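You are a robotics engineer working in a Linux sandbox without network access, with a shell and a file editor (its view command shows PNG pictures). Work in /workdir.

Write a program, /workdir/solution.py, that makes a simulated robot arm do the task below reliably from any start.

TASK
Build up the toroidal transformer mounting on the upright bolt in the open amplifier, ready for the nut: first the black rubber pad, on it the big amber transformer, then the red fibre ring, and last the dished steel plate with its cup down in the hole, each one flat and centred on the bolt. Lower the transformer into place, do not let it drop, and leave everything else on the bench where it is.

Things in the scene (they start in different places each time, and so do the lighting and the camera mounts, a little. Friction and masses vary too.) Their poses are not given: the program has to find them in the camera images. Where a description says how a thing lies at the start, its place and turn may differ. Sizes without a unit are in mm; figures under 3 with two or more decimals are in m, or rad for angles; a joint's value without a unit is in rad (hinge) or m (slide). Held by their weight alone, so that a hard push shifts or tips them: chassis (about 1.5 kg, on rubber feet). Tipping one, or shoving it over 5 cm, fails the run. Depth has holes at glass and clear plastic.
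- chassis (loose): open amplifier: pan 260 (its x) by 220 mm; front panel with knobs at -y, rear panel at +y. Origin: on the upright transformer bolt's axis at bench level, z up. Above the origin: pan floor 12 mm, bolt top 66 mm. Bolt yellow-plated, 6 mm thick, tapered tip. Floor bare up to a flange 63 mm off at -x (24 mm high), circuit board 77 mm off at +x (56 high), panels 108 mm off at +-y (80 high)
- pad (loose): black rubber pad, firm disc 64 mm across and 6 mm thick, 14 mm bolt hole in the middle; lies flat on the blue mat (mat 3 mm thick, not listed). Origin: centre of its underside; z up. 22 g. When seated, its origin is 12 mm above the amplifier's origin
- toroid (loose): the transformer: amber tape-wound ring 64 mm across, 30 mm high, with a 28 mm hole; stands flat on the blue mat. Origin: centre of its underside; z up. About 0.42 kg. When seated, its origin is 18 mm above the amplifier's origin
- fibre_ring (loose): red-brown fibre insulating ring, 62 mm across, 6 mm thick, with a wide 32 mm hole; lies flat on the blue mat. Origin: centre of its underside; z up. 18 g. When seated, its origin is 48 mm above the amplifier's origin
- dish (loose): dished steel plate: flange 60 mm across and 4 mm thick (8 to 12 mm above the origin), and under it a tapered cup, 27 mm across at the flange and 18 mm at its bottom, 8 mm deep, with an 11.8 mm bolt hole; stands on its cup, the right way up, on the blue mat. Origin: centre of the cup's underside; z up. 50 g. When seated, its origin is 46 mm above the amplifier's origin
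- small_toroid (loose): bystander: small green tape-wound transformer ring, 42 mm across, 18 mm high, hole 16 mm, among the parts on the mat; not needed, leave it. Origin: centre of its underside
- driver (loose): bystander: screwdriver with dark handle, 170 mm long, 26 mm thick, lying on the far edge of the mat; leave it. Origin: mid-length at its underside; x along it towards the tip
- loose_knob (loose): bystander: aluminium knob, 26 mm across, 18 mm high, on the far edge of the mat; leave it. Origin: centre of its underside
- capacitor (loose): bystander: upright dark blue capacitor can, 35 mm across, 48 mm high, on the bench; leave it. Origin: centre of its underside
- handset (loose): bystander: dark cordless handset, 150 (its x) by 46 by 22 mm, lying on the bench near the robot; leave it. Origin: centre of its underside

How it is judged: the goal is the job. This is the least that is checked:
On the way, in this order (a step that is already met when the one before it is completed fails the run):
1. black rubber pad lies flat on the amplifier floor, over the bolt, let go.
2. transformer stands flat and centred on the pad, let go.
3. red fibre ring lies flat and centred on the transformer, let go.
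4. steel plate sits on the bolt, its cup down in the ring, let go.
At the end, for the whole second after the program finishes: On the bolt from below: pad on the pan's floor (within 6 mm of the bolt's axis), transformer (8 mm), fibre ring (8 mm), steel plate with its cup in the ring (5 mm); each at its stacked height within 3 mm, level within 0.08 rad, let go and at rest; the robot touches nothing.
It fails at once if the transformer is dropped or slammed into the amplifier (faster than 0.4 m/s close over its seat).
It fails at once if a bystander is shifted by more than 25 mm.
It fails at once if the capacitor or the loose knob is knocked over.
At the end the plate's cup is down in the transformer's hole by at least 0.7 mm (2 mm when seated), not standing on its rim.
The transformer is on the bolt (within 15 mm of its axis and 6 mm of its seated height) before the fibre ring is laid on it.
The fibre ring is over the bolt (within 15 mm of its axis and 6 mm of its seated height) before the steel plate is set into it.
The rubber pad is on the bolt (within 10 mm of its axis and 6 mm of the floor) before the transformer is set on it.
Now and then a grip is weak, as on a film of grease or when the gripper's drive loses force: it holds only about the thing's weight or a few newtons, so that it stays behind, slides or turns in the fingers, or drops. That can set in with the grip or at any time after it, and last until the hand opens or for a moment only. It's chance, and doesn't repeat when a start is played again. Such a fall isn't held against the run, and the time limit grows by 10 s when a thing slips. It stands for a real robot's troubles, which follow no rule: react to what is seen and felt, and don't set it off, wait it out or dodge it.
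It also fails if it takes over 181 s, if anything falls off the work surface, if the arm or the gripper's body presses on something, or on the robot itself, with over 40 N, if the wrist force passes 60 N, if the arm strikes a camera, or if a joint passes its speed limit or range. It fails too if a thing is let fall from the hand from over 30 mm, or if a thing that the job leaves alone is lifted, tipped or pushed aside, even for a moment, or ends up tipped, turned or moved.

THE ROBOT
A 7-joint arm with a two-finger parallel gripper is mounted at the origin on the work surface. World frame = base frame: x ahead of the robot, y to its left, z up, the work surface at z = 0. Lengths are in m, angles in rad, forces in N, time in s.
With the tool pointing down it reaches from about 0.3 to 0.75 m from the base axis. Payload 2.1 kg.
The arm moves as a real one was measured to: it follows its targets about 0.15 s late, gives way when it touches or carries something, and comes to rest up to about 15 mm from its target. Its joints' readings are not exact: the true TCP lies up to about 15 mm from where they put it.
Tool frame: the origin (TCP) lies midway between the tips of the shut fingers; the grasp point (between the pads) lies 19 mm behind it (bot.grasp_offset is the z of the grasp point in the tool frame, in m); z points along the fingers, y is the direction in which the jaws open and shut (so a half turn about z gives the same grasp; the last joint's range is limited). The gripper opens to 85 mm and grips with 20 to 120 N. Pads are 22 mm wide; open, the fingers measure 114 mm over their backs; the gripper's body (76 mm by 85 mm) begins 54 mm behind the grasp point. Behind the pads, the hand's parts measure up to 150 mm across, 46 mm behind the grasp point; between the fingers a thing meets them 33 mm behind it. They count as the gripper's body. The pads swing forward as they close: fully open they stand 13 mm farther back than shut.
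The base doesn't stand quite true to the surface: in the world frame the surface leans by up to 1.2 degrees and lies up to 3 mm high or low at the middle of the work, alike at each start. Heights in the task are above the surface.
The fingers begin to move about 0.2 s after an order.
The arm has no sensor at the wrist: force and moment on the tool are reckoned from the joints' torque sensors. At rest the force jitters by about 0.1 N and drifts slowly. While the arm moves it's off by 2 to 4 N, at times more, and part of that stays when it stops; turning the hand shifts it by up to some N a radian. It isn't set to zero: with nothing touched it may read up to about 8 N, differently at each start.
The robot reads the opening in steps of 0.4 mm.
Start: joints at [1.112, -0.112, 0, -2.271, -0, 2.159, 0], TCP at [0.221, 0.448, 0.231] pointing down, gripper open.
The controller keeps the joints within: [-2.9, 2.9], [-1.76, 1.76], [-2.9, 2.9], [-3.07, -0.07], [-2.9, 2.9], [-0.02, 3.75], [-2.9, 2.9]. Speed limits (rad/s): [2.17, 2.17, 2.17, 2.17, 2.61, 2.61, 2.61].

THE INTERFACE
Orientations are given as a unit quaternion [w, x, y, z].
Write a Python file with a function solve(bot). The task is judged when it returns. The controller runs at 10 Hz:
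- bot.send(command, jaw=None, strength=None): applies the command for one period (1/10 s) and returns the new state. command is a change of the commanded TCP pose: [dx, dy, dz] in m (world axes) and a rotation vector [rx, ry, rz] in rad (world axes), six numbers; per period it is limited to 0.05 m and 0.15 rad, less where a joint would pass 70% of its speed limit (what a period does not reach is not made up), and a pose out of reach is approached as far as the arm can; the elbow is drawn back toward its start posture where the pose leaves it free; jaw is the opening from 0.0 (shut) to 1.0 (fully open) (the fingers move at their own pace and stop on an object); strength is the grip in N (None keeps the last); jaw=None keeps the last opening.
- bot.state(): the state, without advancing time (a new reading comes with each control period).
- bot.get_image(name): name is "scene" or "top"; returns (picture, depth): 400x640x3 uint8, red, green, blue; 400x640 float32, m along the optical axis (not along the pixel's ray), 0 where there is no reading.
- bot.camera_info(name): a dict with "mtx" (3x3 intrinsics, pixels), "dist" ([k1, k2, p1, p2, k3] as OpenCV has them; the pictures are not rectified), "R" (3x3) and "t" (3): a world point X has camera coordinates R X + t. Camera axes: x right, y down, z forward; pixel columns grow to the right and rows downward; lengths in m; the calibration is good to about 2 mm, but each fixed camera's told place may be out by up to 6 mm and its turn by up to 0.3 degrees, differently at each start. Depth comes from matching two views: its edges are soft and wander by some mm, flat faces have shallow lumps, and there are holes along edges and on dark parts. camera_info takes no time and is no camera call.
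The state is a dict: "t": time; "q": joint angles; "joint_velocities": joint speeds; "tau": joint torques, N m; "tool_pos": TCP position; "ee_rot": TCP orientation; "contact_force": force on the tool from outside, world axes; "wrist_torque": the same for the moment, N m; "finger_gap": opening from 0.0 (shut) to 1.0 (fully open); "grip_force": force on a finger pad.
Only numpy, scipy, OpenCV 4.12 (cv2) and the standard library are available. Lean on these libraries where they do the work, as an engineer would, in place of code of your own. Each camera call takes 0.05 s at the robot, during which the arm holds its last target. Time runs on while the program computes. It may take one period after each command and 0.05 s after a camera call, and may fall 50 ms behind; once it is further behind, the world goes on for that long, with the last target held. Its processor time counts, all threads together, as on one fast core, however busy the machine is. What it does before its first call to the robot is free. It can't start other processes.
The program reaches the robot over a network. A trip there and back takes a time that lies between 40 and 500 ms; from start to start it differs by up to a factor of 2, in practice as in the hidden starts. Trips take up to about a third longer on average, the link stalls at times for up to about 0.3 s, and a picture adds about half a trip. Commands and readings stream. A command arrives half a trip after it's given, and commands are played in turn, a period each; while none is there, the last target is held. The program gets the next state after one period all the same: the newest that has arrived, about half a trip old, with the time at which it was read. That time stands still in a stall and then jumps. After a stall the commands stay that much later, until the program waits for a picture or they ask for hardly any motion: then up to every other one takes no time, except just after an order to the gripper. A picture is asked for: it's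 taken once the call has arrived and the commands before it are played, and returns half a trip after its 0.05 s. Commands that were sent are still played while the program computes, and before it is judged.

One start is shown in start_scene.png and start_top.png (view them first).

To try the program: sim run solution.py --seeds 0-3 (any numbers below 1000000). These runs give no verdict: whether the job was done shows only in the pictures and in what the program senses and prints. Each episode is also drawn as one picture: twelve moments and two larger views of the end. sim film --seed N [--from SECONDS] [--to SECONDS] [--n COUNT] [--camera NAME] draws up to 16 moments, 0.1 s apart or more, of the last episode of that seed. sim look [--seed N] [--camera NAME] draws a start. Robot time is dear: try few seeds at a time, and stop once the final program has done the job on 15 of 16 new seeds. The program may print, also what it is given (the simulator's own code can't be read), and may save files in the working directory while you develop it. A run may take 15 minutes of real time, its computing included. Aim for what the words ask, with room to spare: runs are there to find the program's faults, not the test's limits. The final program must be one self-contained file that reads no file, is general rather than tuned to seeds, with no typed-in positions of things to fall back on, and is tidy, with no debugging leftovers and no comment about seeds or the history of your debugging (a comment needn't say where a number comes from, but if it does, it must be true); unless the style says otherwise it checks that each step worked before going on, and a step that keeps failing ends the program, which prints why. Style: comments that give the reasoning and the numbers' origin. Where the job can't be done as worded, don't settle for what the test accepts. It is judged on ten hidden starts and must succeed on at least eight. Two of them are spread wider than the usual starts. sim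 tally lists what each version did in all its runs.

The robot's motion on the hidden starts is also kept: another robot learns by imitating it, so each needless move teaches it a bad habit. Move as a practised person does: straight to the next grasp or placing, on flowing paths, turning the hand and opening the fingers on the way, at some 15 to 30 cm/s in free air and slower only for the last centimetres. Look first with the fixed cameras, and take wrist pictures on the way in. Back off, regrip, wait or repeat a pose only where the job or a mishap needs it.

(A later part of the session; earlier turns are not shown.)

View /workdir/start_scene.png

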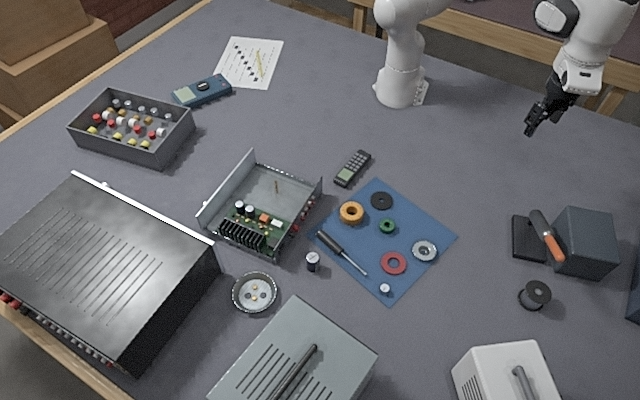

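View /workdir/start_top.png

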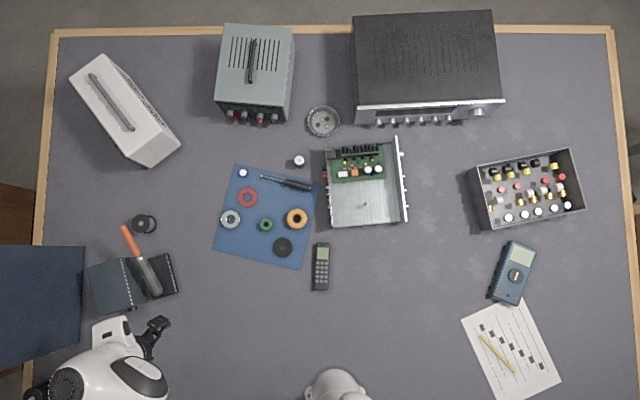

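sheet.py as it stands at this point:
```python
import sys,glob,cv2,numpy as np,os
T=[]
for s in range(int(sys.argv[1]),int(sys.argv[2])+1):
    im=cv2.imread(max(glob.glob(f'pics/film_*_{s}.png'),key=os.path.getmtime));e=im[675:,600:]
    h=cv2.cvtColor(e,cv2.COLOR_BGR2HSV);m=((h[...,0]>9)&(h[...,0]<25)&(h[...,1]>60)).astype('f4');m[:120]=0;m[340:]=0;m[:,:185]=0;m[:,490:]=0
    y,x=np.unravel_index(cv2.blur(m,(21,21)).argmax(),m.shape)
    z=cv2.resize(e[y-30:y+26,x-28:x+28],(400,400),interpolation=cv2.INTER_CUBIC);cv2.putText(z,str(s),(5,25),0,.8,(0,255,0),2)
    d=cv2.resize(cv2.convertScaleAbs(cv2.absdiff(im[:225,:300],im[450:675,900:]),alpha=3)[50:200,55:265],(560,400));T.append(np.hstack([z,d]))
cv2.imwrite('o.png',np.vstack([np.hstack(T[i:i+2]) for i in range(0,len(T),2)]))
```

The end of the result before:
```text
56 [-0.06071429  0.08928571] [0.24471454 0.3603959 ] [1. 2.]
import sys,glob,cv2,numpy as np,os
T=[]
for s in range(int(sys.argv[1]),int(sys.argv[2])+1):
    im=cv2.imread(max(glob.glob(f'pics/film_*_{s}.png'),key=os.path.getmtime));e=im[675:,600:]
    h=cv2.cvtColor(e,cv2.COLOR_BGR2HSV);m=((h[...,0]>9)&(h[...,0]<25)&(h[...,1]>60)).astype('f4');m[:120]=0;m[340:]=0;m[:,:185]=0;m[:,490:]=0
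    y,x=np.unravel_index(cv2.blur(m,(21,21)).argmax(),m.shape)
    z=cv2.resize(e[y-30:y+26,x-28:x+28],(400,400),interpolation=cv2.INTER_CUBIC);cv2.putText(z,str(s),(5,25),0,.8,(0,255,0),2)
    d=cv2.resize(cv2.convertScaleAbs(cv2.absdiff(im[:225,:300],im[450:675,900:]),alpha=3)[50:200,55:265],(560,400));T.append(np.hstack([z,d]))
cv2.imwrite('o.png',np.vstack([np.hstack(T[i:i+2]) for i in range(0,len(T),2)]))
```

```bash
cd /workdir && sim run solution.py --seeds 300-307 && python3 sheet.py 300 307
```

View /workdir/o.png

```text
seed 300: ran (60.2 s, 0.43 s of it while the program computed)
  peaks (forces smoothed over 0.04 s; joint_speed as a share of its limit): {'wrist_N': 17.33, 'joint_speed': 0.46}
  printed:
    The stack is ready for the nut.
seed 301: ran (52.78 s, 0.42 s of it while the program computed)
  peaks (forces smoothed over 0.04 s; joint_speed as a share of its limit): {'wrist_N': 15.06, 'joint_speed': 0.46}
  printed:
    The stack is ready for the nut.
seed 302: ran (63.65 s, 0.43 s of it while the program computed)
  peaks (forces smoothed over 0.04 s; joint_speed as a share of its limit): {'wrist_N': 13.71, 'joint_speed': 0.48}
  printed:
    At 28.3 s: the transformer is not seen in its seat.
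    The stack is ready for the nut.
seed 303: ran (57.48 s, 0.47 s of it while the program computed)
  peaks (forces smoothed over 0.04 s; joint_speed as a share of its limit): {'wrist_N': 17.22, 'joint_speed': 0.54}
  printed:
    At 8.4 s: the grip on the rubber pad is weak.
    The stack is ready for the nut.
seed 304: ran (51.47 s, 0.4 s of it while the program computed)
  peaks (forces smoothed over 0.04 s; joint_speed as a share of its limit): {'wrist_N': 15.85, 'joint_speed': 0.35}
  printed:
    The stack is ready for the nut.
seed 305: ran (52.23 s, 0.37 s of it while the program computed)
  peaks (forces smoothed over 0.04 s; joint_speed as a share of its limit): {'wrist_N': 14.63, 'joint_speed': 0.4}
  printed:
    The stack is ready for the nut.
seed 306: ran (50.07 s, 0.42 s of it while the program computed)
  peaks (forces smoothed over 0.04 s; joint_speed as a share of its limit): {'wrist_N': 16.31, 'joint_speed': 0.51}
  printed:
    The stack is ready for the nut.
seed 307: ran (60.85 s, 0.43 s of it while the program computed)
  peaks (forces smoothed over 0.04 s; joint_speed as a share of its limit): {'wrist_N': 12.36, 'joint_speed': 0.35}
  printed:
    At 31.8 s: the grip on the fibre ring is weak.
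    The stack is ready for the nut.
seed 300 drawn, picture: /workdir/pics/film_85_300.png
seed 301 drawn, picture: /workdir/pics/film_85_301.png
seed 302 drawn, picture: /workdir/pics/film_85_302.png
seed 303 drawn, picture: /workdir/pics/film_85_303.png
seed 304 drawn, picture: /workdir/pics/film_85_304.png
seed 305 drawn, picture: /workdir/pics/film_85_305.png
seed 306 drawn, picture: /workdir/pics/film_85_306.png
seed 307 drawn, picture: /workdir/pics/film_85_307.png
8 run
```

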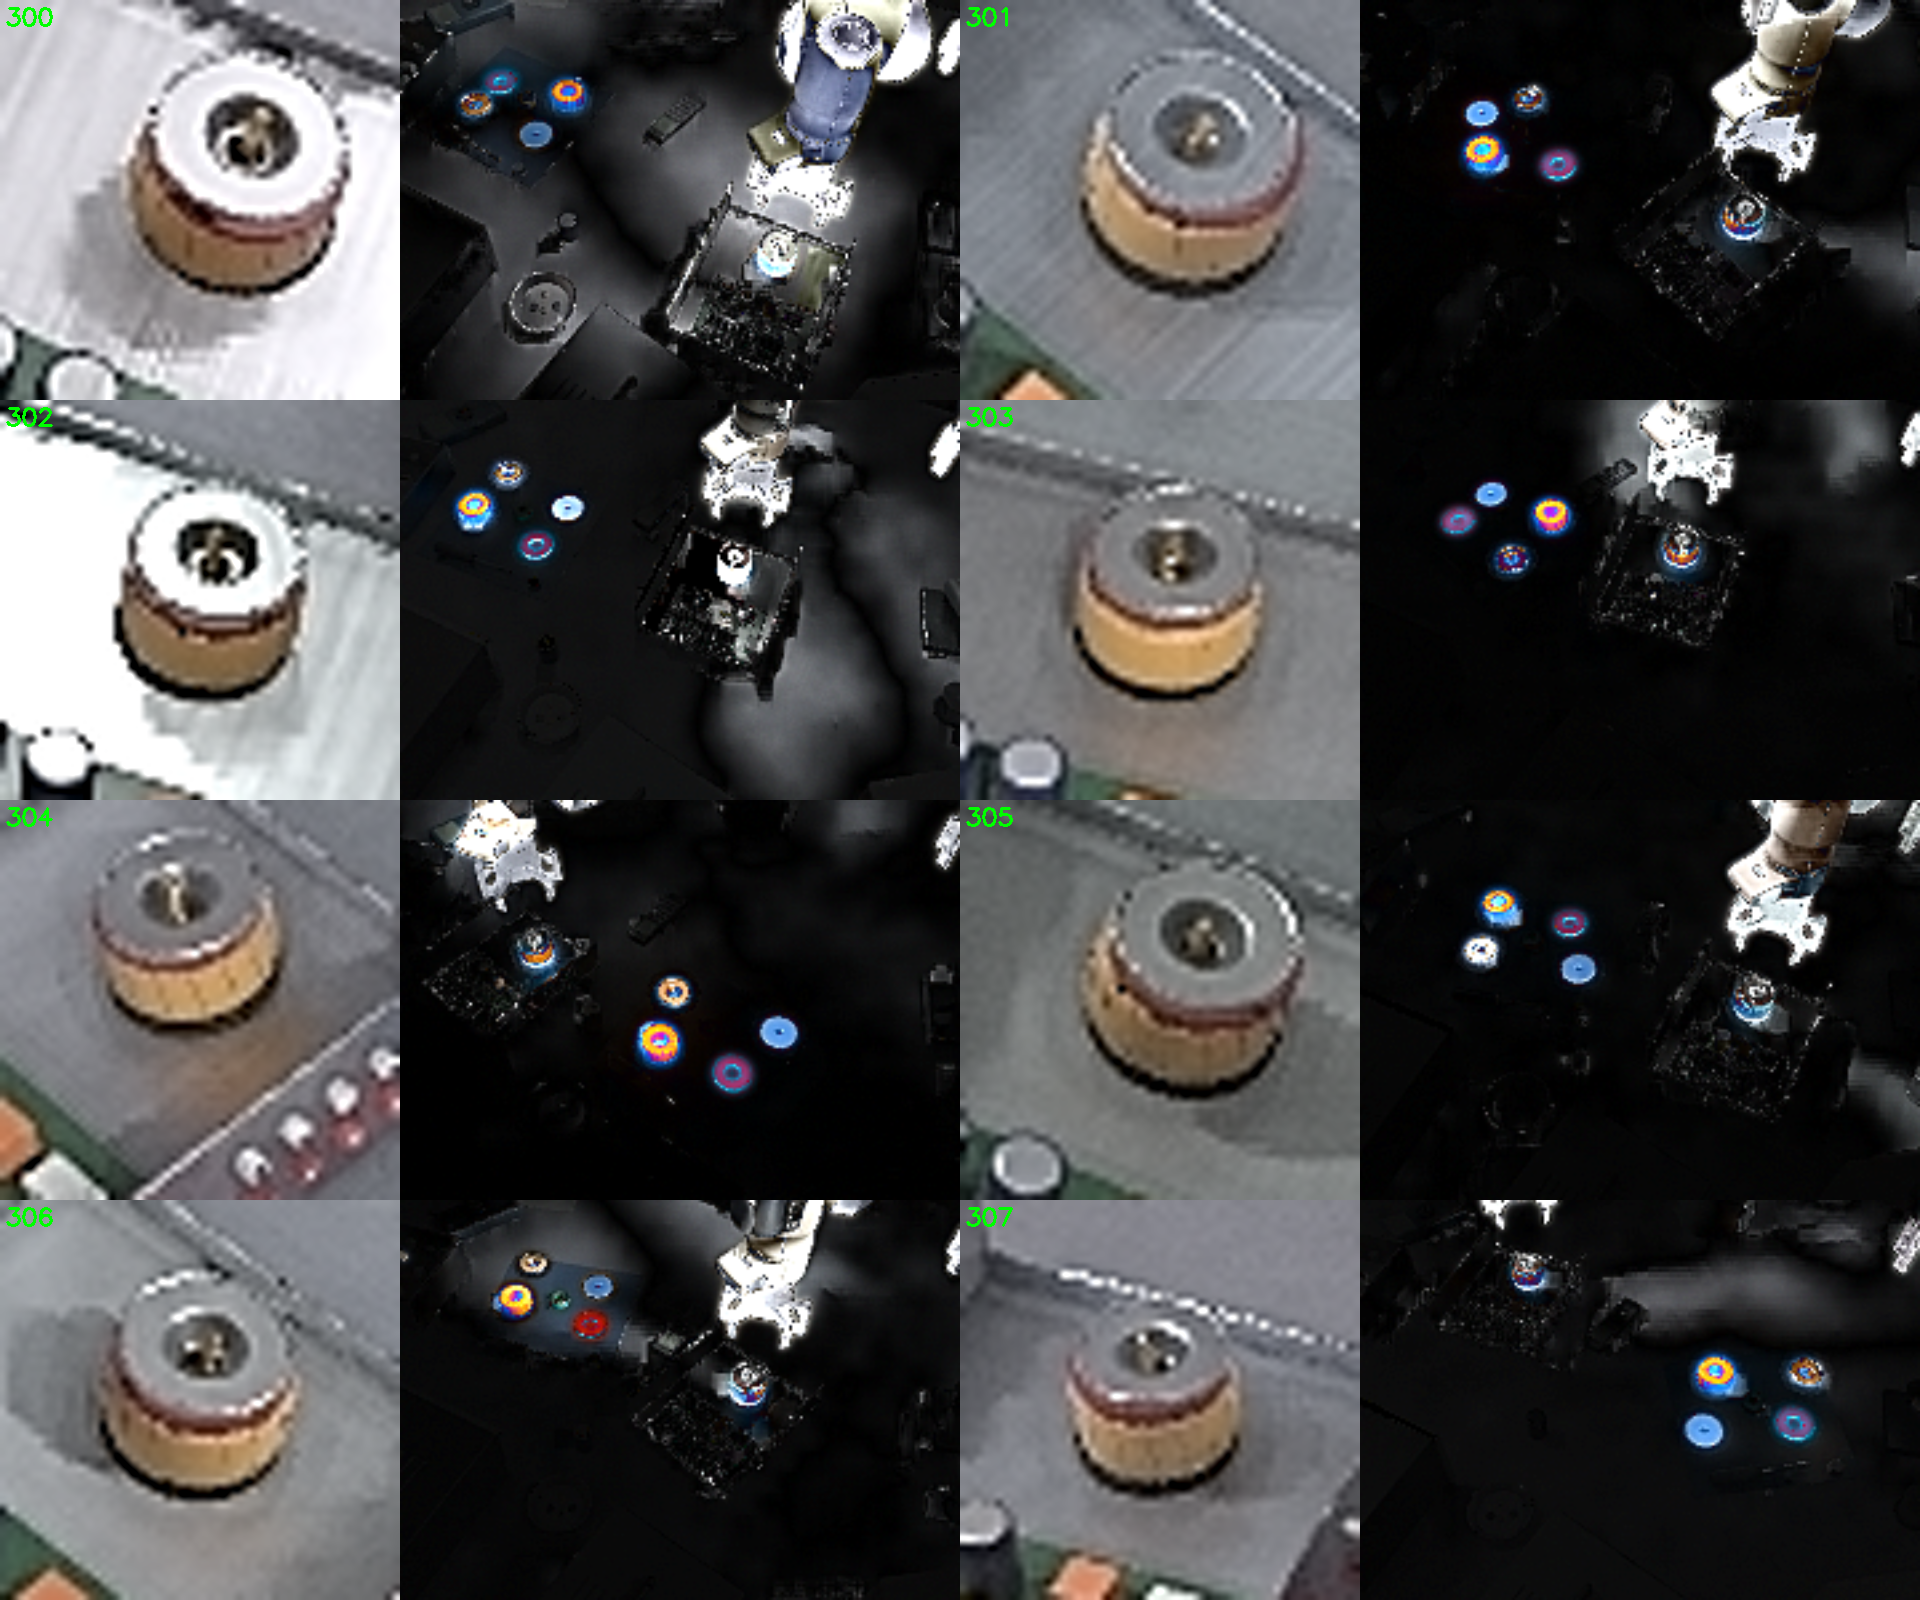

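```bash
cd /workdir && python3 - <<'E'
import cv2,numpy as np
R=[]
for s in (300,306):
    im=cv2.imread(f'pics/film_85_{s}.png')
    R.append(np.hstack([cv2.resize(t[55:160,55:185],None,fx=6,fy=6,interpolation=cv2.INTER_CUBIC) for t in (im[:225,:300],im[450:675,900:])]))
cv2.imwrite('o2.png',np.vstack(R))
E
sim run solution.py --seeds 308-315 && python3 sheet.py 308 315
```

View /workdir/o2.png

View /workdir/o.png

```text
seed 308: ran (46.69 s, 0.44 s of it while the program computed)
  peaks (forces smoothed over 0.04 s; joint_speed as a share of its limit): {'wrist_N': 18.47, 'joint_speed': 0.45}
  printed:
    The stack is ready for the nut.
seed 309: ran (49.62 s, 0.4 s of it while the program computed)
  peaks (forces smoothed over 0.04 s; joint_speed as a share of its limit): {'wrist_N': 16.08, 'joint_speed': 0.4}
  printed:
    The stack is ready for the nut.
seed 310: ran (51.23 s, 0.41 s of it while the program computed)
  peaks (forces smoothed over 0.04 s; joint_speed as a share of its limit): {'wrist_N': 16.59, 'joint_speed': 0.35}
  printed:
    The stack is ready for the nut.
seed 311: ran (50.75 s, 0.43 s of it while the program computed)
  peaks (forces smoothed over 0.04 s; joint_speed as a share of its limit): {'wrist_N': 13.15, 'joint_speed': 0.32}
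  printed:
    The stack is ready for the nut.
seed 312: ran (46.77 s, 0.36 s of it while the program computed)
  peaks (forces smoothed over 0.04 s; joint_speed as a share of its limit): {'wrist_N': 11.61, 'joint_speed': 0.38}
  printed:
    The stack is ready for the nut.
seed 313: ran (48.27 s, 0.36 s of it while the program computed)
  peaks (forces smoothed over 0.04 s; joint_speed as a share of its limit): {'wrist_N': 13.89, 'joint_speed': 0.38}
  printed:
    The stack is ready for the nut.
seed 314: ran (51.68 s, 0.38 s of it while the program computed)
  peaks (forces smoothed over 0.04 s; joint_speed as a share of its limit): {'wrist_N': 14.29, 'joint_speed': 0.44}
  printed:
    The stack is ready for the nut.
seed 315: ran (52.29 s, 0.4 s of it while the program computed)
  peaks (forces smoothed over 0.04 s; joint_speed as a share of its limit): {'wrist_N': 17.65, 'joint_speed': 0.37}
  printed:
    The stack is ready for the nut.
seed 308 drawn, picture: /workdir/pics/film_93_308.png
seed 309 drawn, picture: /workdir/pics/film_93_309.png
seed 310 drawn, picture: /workdir/pics/film_93_310.png
seed 311 drawn, picture: /workdir/pics/film_93_311.png
seed 312 drawn, picture: /workdir/pics/film_93_312.png
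seed 313 drawn, picture: /workdir/pics/film_93_313.png
seed 314 drawn, picture: /workdir/pics/film_93_314.png
seed 315 drawn, picture: /workdir/pics/film_93_315.png
8 run
```

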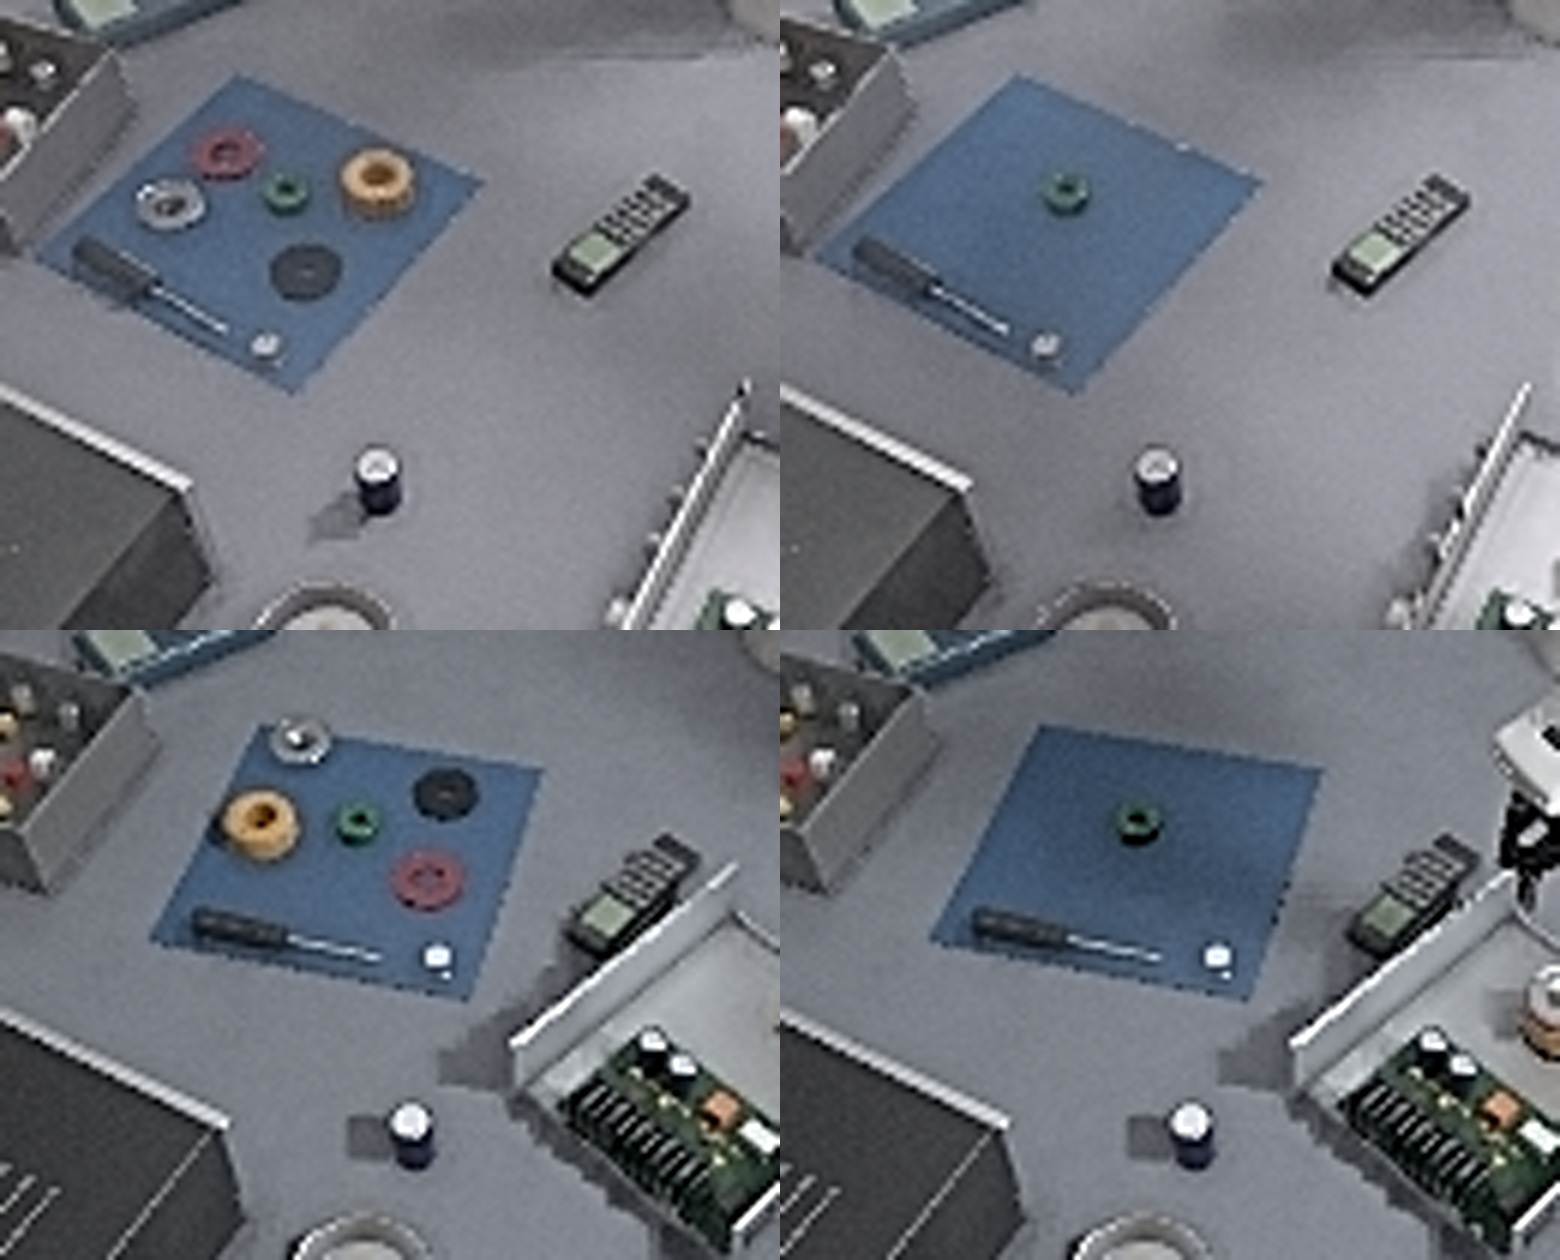

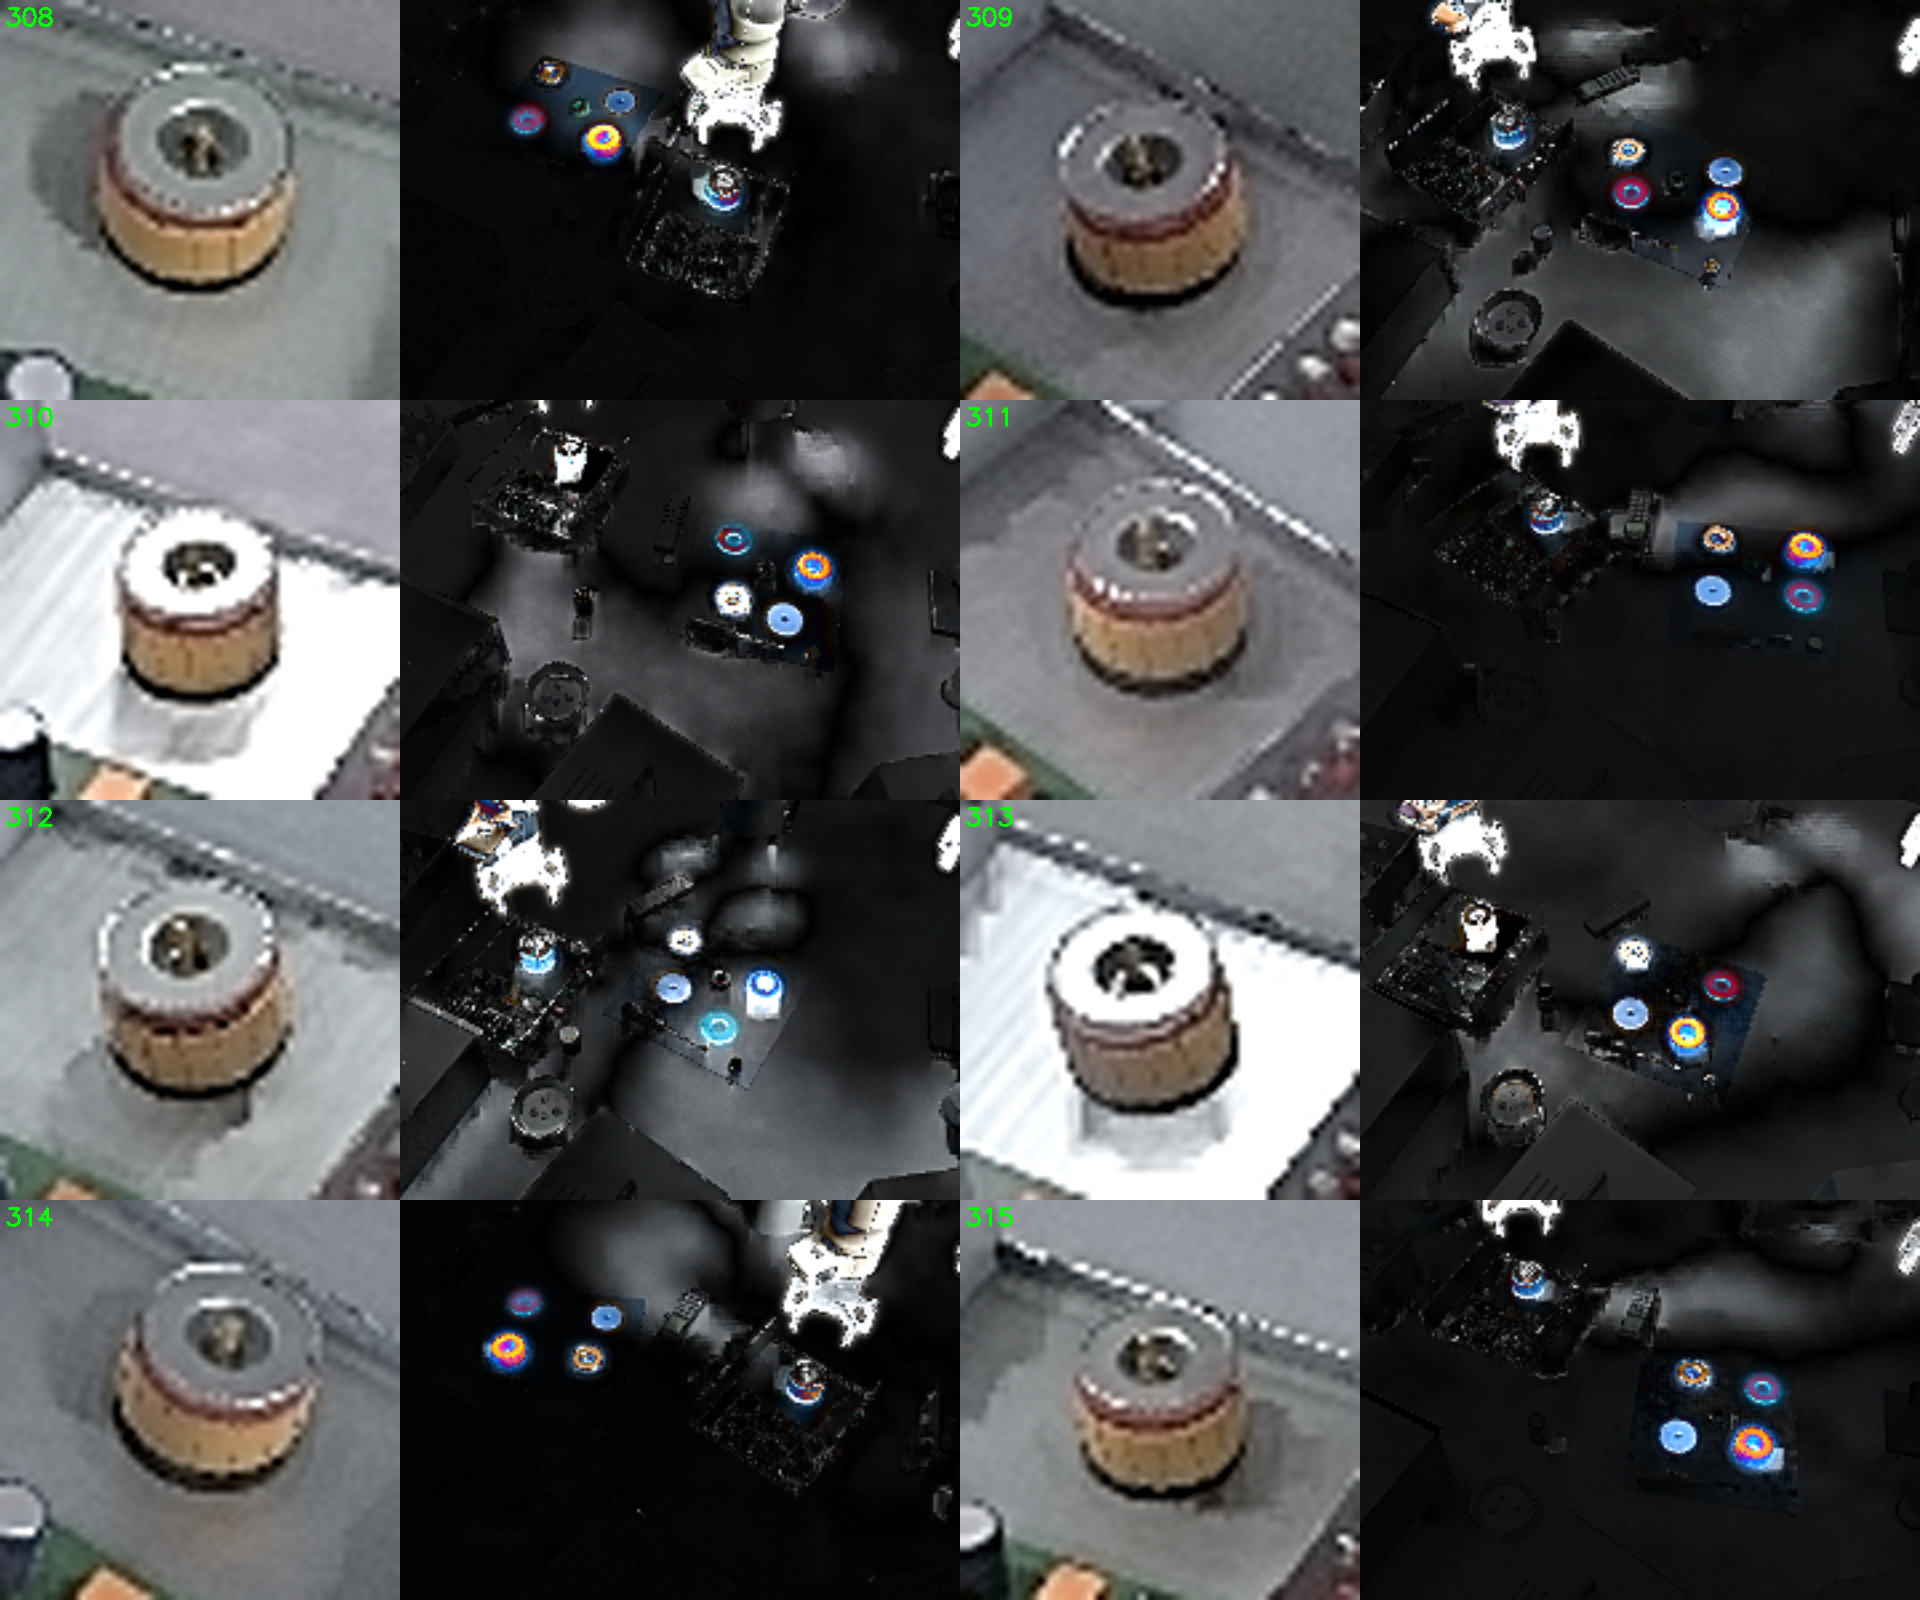

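```bash
cd /workdir && sim film --seed 300 --from 4 --to 32 --n 16; sim film --seed 300 --from 33 --to 60 --n 16; sim film --seed 302 --from 19 --to 42 --n 16; python3 - <<'E'
import cv2,glob,os,numpy as np
f=sorted(glob.glob('pics/*.png'),key=os.path.getmtime)[-3:];print(f)
cv2.imwrite('o.png',np.vstack([cv2.imread(x) for x in f[:2]]));cv2.imwrite('o2.png',cv2.imread(f[2]))
E
sim tally | tail -12; grep -nE 'DBG|LOG|PIC|seed|pickle|environ|open\(' solution.py; wc -l solution.py
```

View /workdir/o.png

View /workdir/o2.png

```text
picture: /workdir/pics/part_0_300.png
picture: /workdir/pics/part_1_300.png
picture: /workdir/pics/part_2_302.png
['pics/part_0_300.png', 'pics/part_1_300.png', 'pics/part_2_302.png']
version 2, ex.py: 1 runs, on seeds 0; peak wrist force 25 N, highest fall 0 mm, largest shift of a thing to be left alone 0 mm
version 3, dev.py: 2 runs, on seeds 0-1; peak wrist force 16 N, highest fall 2 mm, largest shift of a thing to be left alone 0 mm
version 4, dev.py: 3 runs, on seeds 2-4; peak wrist force 29 N, highest fall 3 mm, largest shift of a thing to be left alone 0 mm
version 5, dev.py: 6 runs, on seeds 5-10; peak wrist force 20 N, highest fall 1 mm, largest shift of a thing to be left alone 0 mm
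version 6, cap.py: 30 runs, on seeds 11-40; peak wrist force 0 N, highest fall 0 mm, largest shift of a thing to be left alone 0 mm
version 7, dev.py: 5 runs, on seeds 8,14,25,30,40; peak wrist force 19 N, highest fall 1 mm, largest shift of a thing to be left alone 0 mm
version 8, test_drop.py: 3 runs, on seeds 5,9-10; peak wrist force 15 N, highest fall 68 mm, largest shift of a thing to be left alone 5 mm
version 9, solution.py: 8 runs, on seeds 100-107; peak wrist force 20 N, highest fall 1 mm, largest shift of a thing to be left alone 0 mm
version 10, dev.py: 1 runs, on seeds 105; peak wrist force 11 N, highest fall 0 mm, largest shift of a thing to be left alone 0 mm
version 11, solution.py: 8 runs, on seeds 200-207; peak wrist force 19 N, highest fall 1 mm, largest shift of a thing to be left alone 0 mm
version 12, dev.py: 2 runs, on seeds 200,203; peak wrist force 16 N, highest fall 1 mm, largest shift of a thing to be left alone 0 mm
version 13, solution.py as it stands: 16 runs, on seeds 300-315; peak wrist force 18 N, highest fall 1 mm, largest shift of a thing to be left alone 0 mm
1069 solution.py
```

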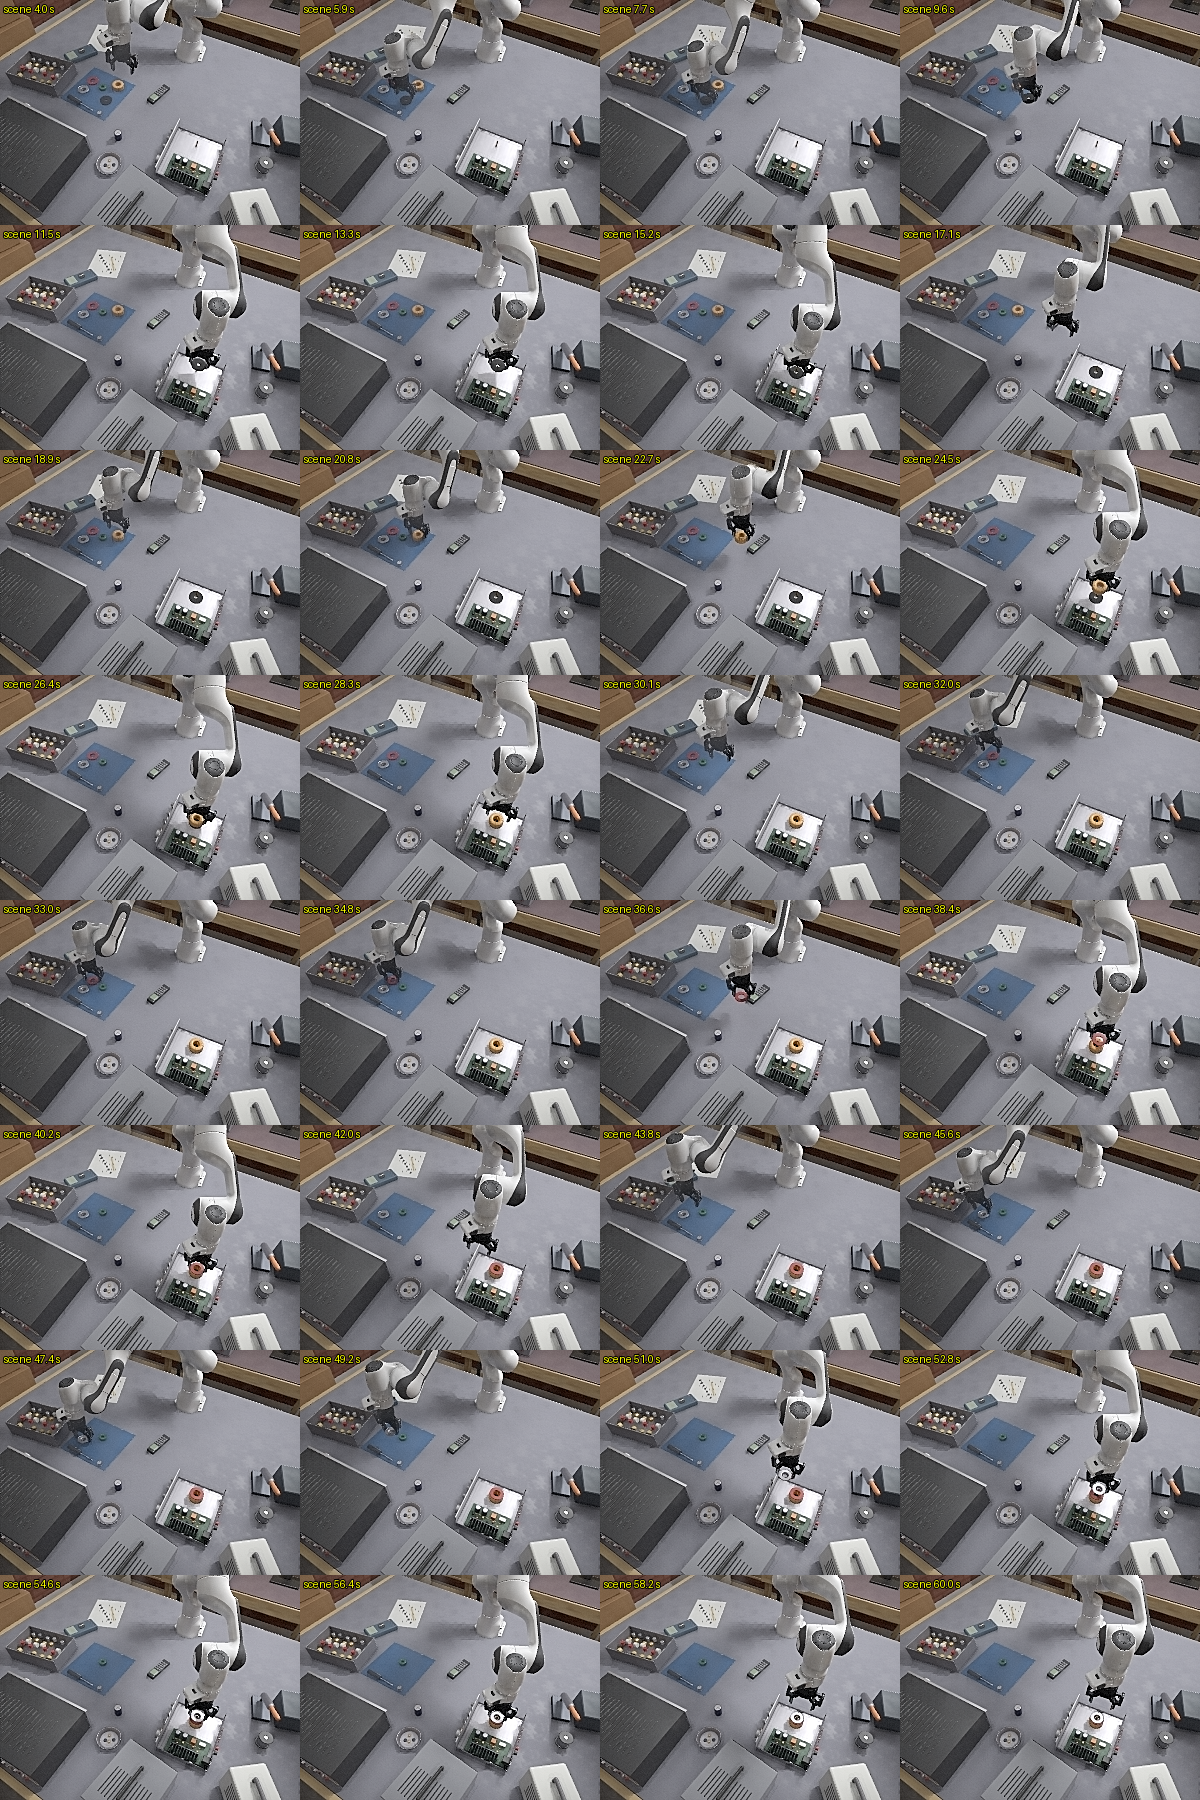

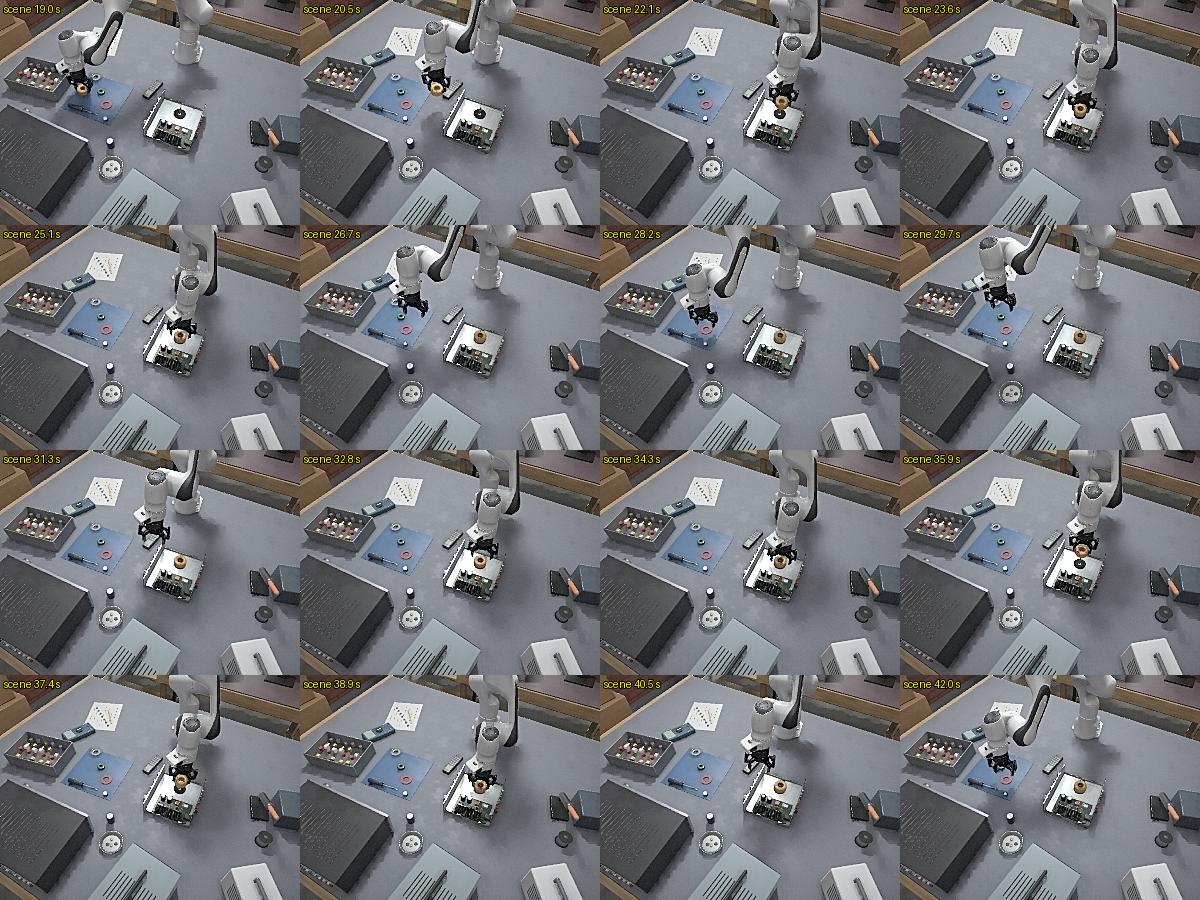

